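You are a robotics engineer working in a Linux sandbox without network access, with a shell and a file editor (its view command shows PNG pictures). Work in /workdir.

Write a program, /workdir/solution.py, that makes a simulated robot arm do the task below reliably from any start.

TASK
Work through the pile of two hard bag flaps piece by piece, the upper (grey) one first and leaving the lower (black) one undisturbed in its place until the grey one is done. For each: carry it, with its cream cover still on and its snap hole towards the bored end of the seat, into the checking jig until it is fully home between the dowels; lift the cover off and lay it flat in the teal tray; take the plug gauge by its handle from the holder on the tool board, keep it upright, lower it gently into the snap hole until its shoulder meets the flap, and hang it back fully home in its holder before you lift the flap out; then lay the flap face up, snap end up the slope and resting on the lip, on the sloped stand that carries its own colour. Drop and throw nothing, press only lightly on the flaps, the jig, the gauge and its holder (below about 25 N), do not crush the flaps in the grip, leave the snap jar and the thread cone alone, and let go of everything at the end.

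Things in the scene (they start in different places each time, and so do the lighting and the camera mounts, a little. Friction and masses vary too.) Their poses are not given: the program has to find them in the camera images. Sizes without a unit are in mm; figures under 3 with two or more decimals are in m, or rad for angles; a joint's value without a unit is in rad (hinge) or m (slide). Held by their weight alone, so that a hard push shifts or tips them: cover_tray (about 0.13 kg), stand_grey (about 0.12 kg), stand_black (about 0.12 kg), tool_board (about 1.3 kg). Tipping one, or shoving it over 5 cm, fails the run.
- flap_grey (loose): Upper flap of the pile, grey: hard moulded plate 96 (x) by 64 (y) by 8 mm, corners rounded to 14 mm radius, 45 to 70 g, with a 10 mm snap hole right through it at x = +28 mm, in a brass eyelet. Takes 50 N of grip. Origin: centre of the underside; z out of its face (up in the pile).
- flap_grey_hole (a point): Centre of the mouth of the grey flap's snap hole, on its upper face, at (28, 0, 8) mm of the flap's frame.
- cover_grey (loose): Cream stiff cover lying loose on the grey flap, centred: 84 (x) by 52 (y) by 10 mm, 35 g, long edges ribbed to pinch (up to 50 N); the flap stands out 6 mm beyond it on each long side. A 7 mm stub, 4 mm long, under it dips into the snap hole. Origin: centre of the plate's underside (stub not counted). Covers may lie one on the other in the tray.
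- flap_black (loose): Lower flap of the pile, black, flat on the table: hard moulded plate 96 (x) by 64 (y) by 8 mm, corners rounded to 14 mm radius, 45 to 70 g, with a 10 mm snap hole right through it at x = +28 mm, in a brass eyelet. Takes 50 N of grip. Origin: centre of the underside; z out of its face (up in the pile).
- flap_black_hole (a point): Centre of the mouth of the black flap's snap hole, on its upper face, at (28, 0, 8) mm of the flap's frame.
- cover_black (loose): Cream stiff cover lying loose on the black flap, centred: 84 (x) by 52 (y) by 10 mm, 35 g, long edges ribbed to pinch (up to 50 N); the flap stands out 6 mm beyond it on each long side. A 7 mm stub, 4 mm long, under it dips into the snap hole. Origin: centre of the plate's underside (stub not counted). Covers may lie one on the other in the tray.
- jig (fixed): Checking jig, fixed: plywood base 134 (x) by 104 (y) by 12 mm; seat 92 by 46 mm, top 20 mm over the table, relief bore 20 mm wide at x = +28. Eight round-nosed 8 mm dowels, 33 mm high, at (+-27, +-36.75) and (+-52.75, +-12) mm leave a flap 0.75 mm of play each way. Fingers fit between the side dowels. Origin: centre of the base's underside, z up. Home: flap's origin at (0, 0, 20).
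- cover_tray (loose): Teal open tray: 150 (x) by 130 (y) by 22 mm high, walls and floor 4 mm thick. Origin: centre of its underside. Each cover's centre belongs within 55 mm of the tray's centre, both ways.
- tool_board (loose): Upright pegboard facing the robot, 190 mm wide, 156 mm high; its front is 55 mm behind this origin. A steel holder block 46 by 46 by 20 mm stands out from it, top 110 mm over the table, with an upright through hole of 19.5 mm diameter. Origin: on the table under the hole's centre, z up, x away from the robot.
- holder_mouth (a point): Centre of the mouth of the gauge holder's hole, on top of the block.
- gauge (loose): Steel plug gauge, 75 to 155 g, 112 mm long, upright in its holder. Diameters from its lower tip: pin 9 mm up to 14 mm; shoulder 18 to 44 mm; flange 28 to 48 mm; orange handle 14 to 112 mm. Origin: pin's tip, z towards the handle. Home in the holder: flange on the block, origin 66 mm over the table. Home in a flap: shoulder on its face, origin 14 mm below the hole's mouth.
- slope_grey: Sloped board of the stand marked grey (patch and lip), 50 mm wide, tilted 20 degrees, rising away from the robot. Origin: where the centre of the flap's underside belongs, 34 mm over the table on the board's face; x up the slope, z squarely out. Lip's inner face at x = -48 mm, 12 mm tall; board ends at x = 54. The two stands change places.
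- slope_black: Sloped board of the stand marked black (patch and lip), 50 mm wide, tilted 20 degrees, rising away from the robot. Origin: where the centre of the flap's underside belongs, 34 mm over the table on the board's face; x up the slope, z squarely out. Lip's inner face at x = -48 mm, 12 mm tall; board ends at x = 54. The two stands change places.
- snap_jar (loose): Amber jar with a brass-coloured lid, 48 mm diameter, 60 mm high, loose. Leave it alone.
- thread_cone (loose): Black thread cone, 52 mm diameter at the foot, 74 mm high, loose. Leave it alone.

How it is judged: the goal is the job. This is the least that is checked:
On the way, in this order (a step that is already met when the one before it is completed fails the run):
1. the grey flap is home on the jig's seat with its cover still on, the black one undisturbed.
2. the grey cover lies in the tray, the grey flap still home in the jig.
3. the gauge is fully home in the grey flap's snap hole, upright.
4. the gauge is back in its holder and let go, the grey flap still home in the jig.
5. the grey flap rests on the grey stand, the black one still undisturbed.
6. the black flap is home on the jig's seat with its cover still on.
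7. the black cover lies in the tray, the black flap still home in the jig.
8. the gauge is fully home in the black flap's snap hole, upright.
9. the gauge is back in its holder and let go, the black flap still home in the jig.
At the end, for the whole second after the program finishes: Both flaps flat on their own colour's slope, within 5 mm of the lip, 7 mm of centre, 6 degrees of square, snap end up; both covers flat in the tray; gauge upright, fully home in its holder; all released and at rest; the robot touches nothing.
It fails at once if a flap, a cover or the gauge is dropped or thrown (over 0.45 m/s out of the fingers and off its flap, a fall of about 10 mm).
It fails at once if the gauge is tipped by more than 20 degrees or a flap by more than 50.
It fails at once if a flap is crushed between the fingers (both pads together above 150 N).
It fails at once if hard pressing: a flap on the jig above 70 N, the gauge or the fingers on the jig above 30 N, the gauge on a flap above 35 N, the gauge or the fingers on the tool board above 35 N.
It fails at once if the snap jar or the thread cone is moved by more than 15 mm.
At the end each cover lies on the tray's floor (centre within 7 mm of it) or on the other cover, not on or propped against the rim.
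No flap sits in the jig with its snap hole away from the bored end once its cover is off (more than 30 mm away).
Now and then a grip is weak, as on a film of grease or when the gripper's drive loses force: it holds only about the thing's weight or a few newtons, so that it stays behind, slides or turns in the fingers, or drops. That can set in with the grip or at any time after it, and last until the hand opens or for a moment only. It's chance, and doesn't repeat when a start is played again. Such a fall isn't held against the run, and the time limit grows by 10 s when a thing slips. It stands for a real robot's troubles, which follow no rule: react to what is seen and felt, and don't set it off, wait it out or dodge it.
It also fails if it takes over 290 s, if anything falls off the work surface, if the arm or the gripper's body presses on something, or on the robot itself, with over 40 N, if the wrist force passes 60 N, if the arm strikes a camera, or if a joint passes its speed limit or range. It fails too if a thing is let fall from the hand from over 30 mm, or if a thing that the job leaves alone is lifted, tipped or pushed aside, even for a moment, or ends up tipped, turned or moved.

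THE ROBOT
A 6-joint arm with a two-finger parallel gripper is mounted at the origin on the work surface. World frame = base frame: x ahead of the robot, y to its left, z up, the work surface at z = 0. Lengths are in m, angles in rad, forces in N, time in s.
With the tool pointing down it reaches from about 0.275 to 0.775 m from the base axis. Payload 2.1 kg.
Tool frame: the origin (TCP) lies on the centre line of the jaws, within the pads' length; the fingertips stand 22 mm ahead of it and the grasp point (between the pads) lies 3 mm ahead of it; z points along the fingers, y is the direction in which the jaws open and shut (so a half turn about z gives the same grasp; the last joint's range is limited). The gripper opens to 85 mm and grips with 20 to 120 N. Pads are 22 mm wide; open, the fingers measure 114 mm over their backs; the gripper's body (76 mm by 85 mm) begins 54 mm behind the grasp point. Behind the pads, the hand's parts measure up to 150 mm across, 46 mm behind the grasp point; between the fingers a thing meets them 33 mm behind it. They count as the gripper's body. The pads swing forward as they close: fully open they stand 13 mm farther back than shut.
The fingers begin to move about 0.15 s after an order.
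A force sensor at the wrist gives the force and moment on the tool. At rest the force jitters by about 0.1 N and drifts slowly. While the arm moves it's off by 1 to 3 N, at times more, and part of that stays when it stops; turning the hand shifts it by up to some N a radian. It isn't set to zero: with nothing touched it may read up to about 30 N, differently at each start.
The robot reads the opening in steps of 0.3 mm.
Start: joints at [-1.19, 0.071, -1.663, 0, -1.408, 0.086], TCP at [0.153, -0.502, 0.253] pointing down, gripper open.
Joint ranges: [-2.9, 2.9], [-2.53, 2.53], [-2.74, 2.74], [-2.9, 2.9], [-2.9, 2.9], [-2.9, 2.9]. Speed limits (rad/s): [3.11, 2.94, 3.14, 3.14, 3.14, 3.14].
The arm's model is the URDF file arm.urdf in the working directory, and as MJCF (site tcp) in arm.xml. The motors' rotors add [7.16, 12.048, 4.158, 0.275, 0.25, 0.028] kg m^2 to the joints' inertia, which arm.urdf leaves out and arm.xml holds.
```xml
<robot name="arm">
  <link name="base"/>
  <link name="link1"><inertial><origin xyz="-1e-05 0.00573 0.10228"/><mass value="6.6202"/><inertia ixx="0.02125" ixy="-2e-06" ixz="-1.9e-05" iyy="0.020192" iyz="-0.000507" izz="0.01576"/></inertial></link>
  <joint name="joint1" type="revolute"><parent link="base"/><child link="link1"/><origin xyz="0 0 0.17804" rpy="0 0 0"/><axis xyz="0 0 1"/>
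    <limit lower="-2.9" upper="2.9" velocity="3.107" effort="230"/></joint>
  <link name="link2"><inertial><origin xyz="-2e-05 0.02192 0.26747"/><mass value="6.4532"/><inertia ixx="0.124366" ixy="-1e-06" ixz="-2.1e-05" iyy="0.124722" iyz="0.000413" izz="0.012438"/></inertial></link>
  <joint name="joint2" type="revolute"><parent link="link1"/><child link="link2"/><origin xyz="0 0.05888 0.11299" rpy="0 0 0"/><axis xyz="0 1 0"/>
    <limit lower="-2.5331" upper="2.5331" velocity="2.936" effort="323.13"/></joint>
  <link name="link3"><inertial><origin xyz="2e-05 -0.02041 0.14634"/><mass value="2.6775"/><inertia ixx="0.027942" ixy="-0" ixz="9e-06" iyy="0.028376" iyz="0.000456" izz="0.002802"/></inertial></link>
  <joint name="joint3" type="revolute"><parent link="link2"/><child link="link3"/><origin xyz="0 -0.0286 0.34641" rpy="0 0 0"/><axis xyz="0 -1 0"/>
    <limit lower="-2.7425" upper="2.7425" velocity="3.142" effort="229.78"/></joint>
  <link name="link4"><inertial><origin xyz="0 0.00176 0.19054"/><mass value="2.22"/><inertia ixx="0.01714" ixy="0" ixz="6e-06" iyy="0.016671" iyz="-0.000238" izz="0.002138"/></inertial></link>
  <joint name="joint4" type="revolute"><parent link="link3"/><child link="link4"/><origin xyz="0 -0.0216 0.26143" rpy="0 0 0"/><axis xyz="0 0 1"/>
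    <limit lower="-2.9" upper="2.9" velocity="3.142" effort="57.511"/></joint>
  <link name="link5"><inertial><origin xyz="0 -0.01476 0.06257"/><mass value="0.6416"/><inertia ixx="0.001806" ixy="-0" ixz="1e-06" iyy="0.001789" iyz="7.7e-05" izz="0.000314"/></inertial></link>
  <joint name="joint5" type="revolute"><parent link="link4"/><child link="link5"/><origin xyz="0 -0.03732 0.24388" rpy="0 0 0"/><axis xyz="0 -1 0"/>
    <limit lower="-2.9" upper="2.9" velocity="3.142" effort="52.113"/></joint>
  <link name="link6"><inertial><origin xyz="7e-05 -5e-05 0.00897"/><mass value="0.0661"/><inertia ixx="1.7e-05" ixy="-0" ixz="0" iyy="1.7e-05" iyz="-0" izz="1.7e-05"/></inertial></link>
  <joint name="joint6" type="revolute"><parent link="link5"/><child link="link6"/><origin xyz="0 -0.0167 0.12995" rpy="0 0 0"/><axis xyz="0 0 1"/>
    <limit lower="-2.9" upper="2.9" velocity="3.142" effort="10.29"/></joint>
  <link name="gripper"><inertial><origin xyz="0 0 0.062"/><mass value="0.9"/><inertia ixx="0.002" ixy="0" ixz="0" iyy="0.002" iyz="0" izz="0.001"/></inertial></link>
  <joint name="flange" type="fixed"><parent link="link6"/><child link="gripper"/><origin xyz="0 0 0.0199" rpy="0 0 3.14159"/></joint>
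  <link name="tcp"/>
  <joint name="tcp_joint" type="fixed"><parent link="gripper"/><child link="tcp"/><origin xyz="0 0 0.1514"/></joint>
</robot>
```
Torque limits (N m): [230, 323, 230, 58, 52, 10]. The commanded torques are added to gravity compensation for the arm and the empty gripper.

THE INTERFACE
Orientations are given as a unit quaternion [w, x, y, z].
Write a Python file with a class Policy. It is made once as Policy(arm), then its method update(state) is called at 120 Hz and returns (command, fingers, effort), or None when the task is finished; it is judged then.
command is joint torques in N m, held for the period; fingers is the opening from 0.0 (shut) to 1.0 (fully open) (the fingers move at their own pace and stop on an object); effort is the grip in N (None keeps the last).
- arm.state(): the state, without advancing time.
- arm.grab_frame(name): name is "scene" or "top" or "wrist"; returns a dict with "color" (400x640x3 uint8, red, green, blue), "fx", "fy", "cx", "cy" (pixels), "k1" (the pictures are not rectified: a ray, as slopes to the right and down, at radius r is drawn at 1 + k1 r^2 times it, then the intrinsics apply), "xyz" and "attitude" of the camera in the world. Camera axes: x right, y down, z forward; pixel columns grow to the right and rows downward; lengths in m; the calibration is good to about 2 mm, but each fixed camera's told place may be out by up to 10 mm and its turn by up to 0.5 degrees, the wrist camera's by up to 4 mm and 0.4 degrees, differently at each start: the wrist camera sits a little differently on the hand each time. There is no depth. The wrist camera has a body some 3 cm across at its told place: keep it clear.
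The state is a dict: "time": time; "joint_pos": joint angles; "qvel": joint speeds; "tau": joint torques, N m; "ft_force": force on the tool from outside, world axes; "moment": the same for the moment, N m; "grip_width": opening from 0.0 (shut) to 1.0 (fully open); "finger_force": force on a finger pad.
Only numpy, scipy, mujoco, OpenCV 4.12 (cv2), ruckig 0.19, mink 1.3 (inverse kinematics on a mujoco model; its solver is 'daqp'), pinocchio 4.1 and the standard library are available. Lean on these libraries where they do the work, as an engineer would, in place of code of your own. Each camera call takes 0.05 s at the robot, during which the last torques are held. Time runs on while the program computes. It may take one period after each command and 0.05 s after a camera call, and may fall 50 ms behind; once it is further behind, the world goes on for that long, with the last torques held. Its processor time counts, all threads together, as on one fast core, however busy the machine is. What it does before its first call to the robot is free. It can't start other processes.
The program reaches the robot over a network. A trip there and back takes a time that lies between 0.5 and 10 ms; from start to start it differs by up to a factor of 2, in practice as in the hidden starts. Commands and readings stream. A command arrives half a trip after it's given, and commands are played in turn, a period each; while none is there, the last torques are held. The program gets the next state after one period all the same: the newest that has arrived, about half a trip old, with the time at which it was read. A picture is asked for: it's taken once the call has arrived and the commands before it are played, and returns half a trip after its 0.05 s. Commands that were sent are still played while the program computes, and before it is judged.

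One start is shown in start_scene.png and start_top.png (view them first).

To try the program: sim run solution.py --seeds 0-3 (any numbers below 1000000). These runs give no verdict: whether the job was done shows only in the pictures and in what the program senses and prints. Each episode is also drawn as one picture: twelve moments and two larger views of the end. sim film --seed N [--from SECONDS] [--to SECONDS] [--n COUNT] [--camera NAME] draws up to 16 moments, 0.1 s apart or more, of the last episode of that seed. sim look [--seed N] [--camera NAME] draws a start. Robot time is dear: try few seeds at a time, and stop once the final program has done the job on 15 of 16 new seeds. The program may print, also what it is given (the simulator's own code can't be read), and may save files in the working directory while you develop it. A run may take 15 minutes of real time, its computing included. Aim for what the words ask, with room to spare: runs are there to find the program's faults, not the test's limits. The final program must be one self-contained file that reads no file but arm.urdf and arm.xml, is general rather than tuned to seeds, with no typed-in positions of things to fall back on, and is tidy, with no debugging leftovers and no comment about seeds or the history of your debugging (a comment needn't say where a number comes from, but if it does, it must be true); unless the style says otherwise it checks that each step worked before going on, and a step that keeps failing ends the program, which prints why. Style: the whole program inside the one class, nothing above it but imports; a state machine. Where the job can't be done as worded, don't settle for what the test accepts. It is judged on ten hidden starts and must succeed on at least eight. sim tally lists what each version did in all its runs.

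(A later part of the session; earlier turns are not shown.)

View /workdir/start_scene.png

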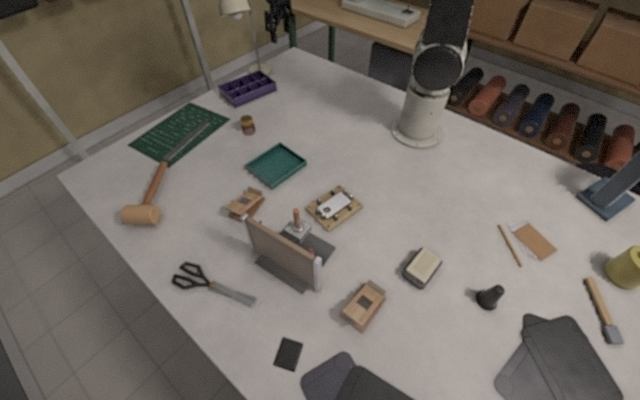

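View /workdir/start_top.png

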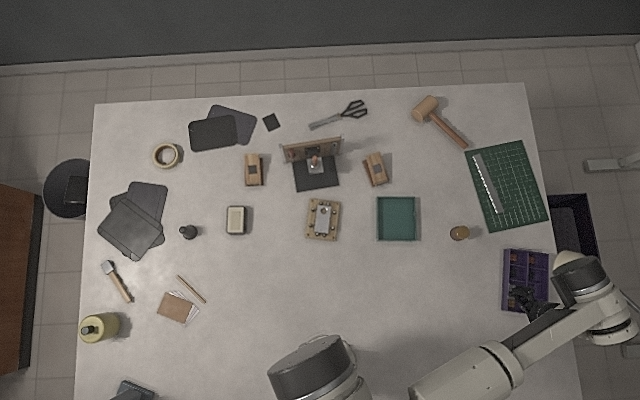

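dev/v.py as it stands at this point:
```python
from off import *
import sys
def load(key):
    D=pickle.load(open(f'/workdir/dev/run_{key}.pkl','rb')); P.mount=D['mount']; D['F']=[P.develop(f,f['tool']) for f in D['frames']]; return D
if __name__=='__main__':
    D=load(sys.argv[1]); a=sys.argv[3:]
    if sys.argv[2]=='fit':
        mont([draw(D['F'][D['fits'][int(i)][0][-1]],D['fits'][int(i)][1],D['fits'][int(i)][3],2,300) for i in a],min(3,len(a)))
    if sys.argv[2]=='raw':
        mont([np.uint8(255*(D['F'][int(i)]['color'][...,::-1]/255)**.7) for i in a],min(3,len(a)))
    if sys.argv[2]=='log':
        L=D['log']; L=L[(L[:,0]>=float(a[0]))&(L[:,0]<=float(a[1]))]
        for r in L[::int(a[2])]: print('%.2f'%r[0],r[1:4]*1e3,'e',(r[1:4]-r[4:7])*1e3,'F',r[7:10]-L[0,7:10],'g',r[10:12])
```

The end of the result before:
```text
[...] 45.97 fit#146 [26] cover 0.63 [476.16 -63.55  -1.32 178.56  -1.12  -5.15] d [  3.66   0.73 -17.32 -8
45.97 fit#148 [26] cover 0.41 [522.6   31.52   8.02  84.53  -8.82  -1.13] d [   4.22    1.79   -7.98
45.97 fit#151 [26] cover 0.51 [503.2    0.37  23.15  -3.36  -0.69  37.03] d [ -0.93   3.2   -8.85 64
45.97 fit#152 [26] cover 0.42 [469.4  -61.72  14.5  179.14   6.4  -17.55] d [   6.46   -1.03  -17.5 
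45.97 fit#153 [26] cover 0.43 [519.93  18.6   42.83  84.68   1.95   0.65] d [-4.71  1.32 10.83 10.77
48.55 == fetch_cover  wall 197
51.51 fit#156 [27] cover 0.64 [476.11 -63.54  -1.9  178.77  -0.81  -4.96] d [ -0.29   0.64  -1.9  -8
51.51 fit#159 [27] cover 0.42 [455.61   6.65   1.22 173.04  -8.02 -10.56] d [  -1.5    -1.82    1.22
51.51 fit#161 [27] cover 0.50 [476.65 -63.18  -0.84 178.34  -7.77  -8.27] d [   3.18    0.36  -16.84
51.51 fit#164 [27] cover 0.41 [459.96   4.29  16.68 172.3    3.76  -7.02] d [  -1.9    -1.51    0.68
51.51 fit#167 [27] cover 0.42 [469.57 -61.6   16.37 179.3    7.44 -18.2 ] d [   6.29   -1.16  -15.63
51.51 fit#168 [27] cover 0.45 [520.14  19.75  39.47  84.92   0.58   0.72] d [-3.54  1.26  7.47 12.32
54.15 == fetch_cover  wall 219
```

```bash
cd /workdir/dev; mkdir -p b2; cp run_0* b2/; python3 - <<'E'
from v import *
D=load('0.27980'); ims=[]
for i,k,sz in ((25,3,200),(42,2,300),(50,2,300)):
    F=D['fits'][i]; ims.append(draw(D['F'][F[0][-1]],F[1],F[3],k,sz))
D=load('0.26084')
for i,k,sz in ((89,3,200),(106,2,300),(114,2,300)):
    F=D['fits'][i]; ims.append(draw(D['F'][F[0][-1]],F[1],F[3],k,sz))
mont(ims,3)
E
grep -h -B3 -A6 "WEAK\|MOVED" run_0.24165.txt | cut -c1-110 | head -30;  awk '$1>25&&$1<29' run_0.26084.txt | cut -c1-100
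```

View /workdir/pics/m.png

```text
39.61 best#142 [24] held gauge 0.85 [489.17   7.28 117.62  -8.97  -0.57   0.02]
39.61 fit#143 [24] grooves 0.85 [489.16   7.3  117.8   -8.97  -0.52   0.02] d [-0.01  0.01  0.18  0.07  0.96  
39.61    inhand [-0.08 -0.03 -2.13  0.39 -9.22  0.01]
39.61 MOVED IN HAND
41.44 best#145 [25] held gauge 0.94 [489.04   7.34  37.62  -9.02  -0.11  -0.02]
41.44 fit#146 [25] grooves 0.96 [489.11   7.33  37.79  -9.02  -0.1   -0.02] d [0.07 0.01 0.17 0.   0.23 0.  ]
41.44    inhand [-0.03  0.08 -0.29 -0.04 -1.71 -0.  ]
44.21 press left -2.28 push 4.9
44.36 best#148 [26] held gauge 0.89 [489.36   7.16  11.79  -9.03  -0.23  -0.02]
44.36 fit#149 [26] grooves 0.96 [489.32   7.18  11.85  -9.03  -0.18  -0.02] d [-0.04  0.02  0.06 -0.06  0.79 -
--
89.67 best#297 [47] held gauge 0.91 [489.09   7.36 116.78  -8.97  -0.89  -0.01]
89.67 fit#298 [47] grooves 0.94 [488.97   7.33 116.82  -8.97  -0.81  -0.01] d [-0.11 -0.05  0.04  0.06  1.37  
89.67    inhand [ -0.16  -0.05  -3.13  -0.16 -14.37  -0.  ]
89.67 MOVED IN HAND
91.14 best#300 [48] held gauge 0.89 [488.96   7.33  37.61  -9.01  -0.14  -0.03]
91.14 fit#301 [48] grooves 0.93 [488.93   7.33  37.73  -9.01  -0.09  -0.03] d [-0.02 -0.    0.12  0.04  0.82  
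91.14    inhand [-0.08  0.05 -0.35 -0.12 -1.7  -0.  ]
93.90 press left -2.23 push 3.7
94.06 best#303 [49] held gauge 0.89 [488.97   7.27  11.21  -9.03  -0.22  -0.02]
94.06 fit#304 [49] grooves 0.94 [489.     7.28  11.47  -9.03  -0.15  -0.03] d [ 0.03  0.01  0.26 -0.13  1.12 -
--
103.32 fit#320 [54] flap 0.80 [461.88   0.33  19.12  14.48   0.76   0.13] d [-0.08 -0.   -0.88  2.19 13.2  -0.
105.74 best#322 [55] held flap 0.70 [461.56   0.13  41.53  14.49  -0.01  -0.01]
105.74    inhand [-0.28 -0.19 -0.41 -0.32 -0.48  0.01]
105.74 WEAK
105.78 firm
107.12 press left 5.49 push 6.6
107.27 best#324 [56] held flap 0.73 [461.01   0.04  19.73  14.78   1.73   0.01]
107.27    inhand [-0.93 -0.11 -6.05  0.1  29.88  5.11]
25.42 WEAK
25.72 best#36 [17] held cover 0.52 [481.67  28.95  30.23  -4.93   3.39   0.01]
25.72    inhand [ 0.2  -0.07 -2.62  0.04 59.14  2.67]
25.72 best#58 [17] held cover 0.57 [482.13  28.97  28.95  -4.73   0.96   0.01]
25.72    inhand [ 0.66 -0.01 -3.91  0.18 16.59  6.13]
25.72 MOVED IN HAND
27.29 press left -3.06 push 0.2
27.45 best#60 [18] held cover 0.54 [481.37  29.11  28.75  -5.02   1.     0.02]
27.45    inhand [-0.2  -0.01  3.86  0.16 17.42  1.1 ]
27.45 best#82 [18] held cover 0.55 [481.3   29.13  28.66  -5.     1.25   0.06]
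27.45    inhand [-0.28 -0.    3.76  0.87 21.8   1.48]
27.45 MOVED IN HAND
28.43 == fetch_cover  wall 118
```

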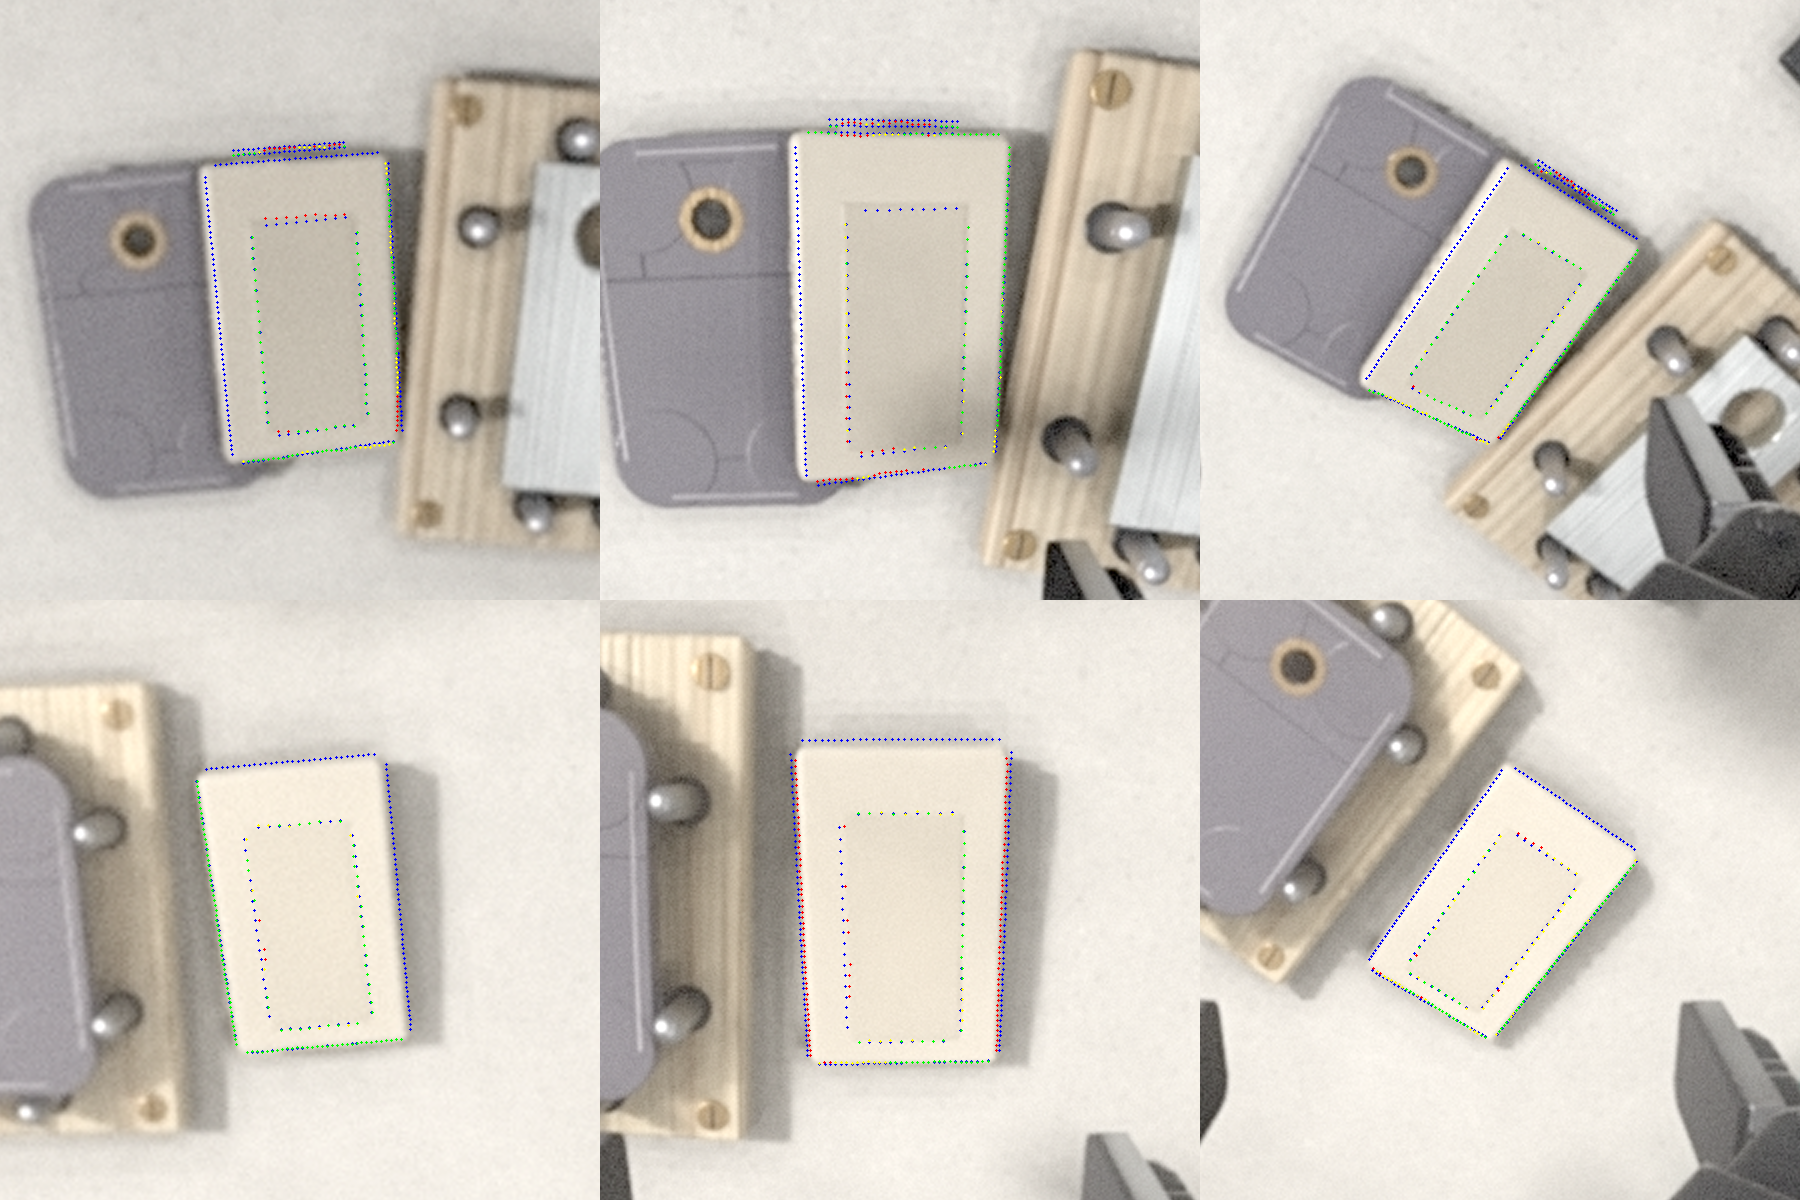

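```bash
cd /workdir/dev; cat > wk.py <<'E'
import pickle,glob,sys,numpy as np
np.set_printoptions(precision=1,suppress=True,linewidth=200)
N=0
for n in sys.argv[1:]:
    D=pickle.load(open(n,'rb')); l=D['log']; h=l[:,-1]>0; N+=(np.diff(h.astype(int))>0).sum()
    w=h&(l[:,11]<10); d=np.diff(np.r_[0,w.astype(int),0])
    for a,b in zip(np.where(d>0)[0],np.where(d<0)[0]):
        k=a
        while h[k]: k-=1
        st=[e for e in D['ev'] if '==' in e and float(e.split()[0])<=l[a,0]][-1].split()[2]; b=min(b,len(l)-1)
        print(n[-11:-4],st,'t %.2f after grip %.2f dur %.2f'%(l[a,0],l[a,0]-l[k,0],l[b,0]-l[a-1,0]),'dz',(l[a,3]-l[k,3]).round(4),'force',np.median(l[a:b,11]).round(1),'recovered' if h[b] else '')
print(N,'grasps')
E
python3 wk.py b1/*.pkl b2/*.pkl
```

```text
0.25789 fetch_cover t 75.37 after grip 0.10 dur 2.03 dz 0.001 force 1.8 
0.26080 shelve_flap t 74.22 after grip 1.98 dur 0.12 dz 0.0321 force 5.7 recovered
0.26080 stow_cover t 94.99 after grip 3.72 dur 0.08 dz -0.0098 force 2.5 recovered
0.27336 unload_flap t 69.78 after grip 0.17 dur 1.92 dz 0.0044 force 8.9 
0.27336 fetch_flap t 84.47 after grip 0.14 dur 0.05 dz 0.004 force 7.4 recovered
1/run_a unload_flap t 58.04 after grip 0.03 dur 0.27 dz -0.0 force 1.5 
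1/run_a fetch_cover t 82.44 after grip 0.06 dur 3.29 dz 0.0001 force 4.1 recovered
0.24165 unload_flap t 105.74 after grip 0.58 dur 0.11 dz 0.022 force 4.9 recovered
0.26084 fetch_cover t 25.42 after grip 0.09 dur 2.04 dz 0.0007 force 1.0 
0.26084 stow_cover t 32.03 after grip 1.06 dur 0.30 dz 0.022 force 0.0 
0.27980 seat_flap t 20.02 after grip 1.22 dur 0.30 dz 0.024 force 0.0 
67 grasps
```

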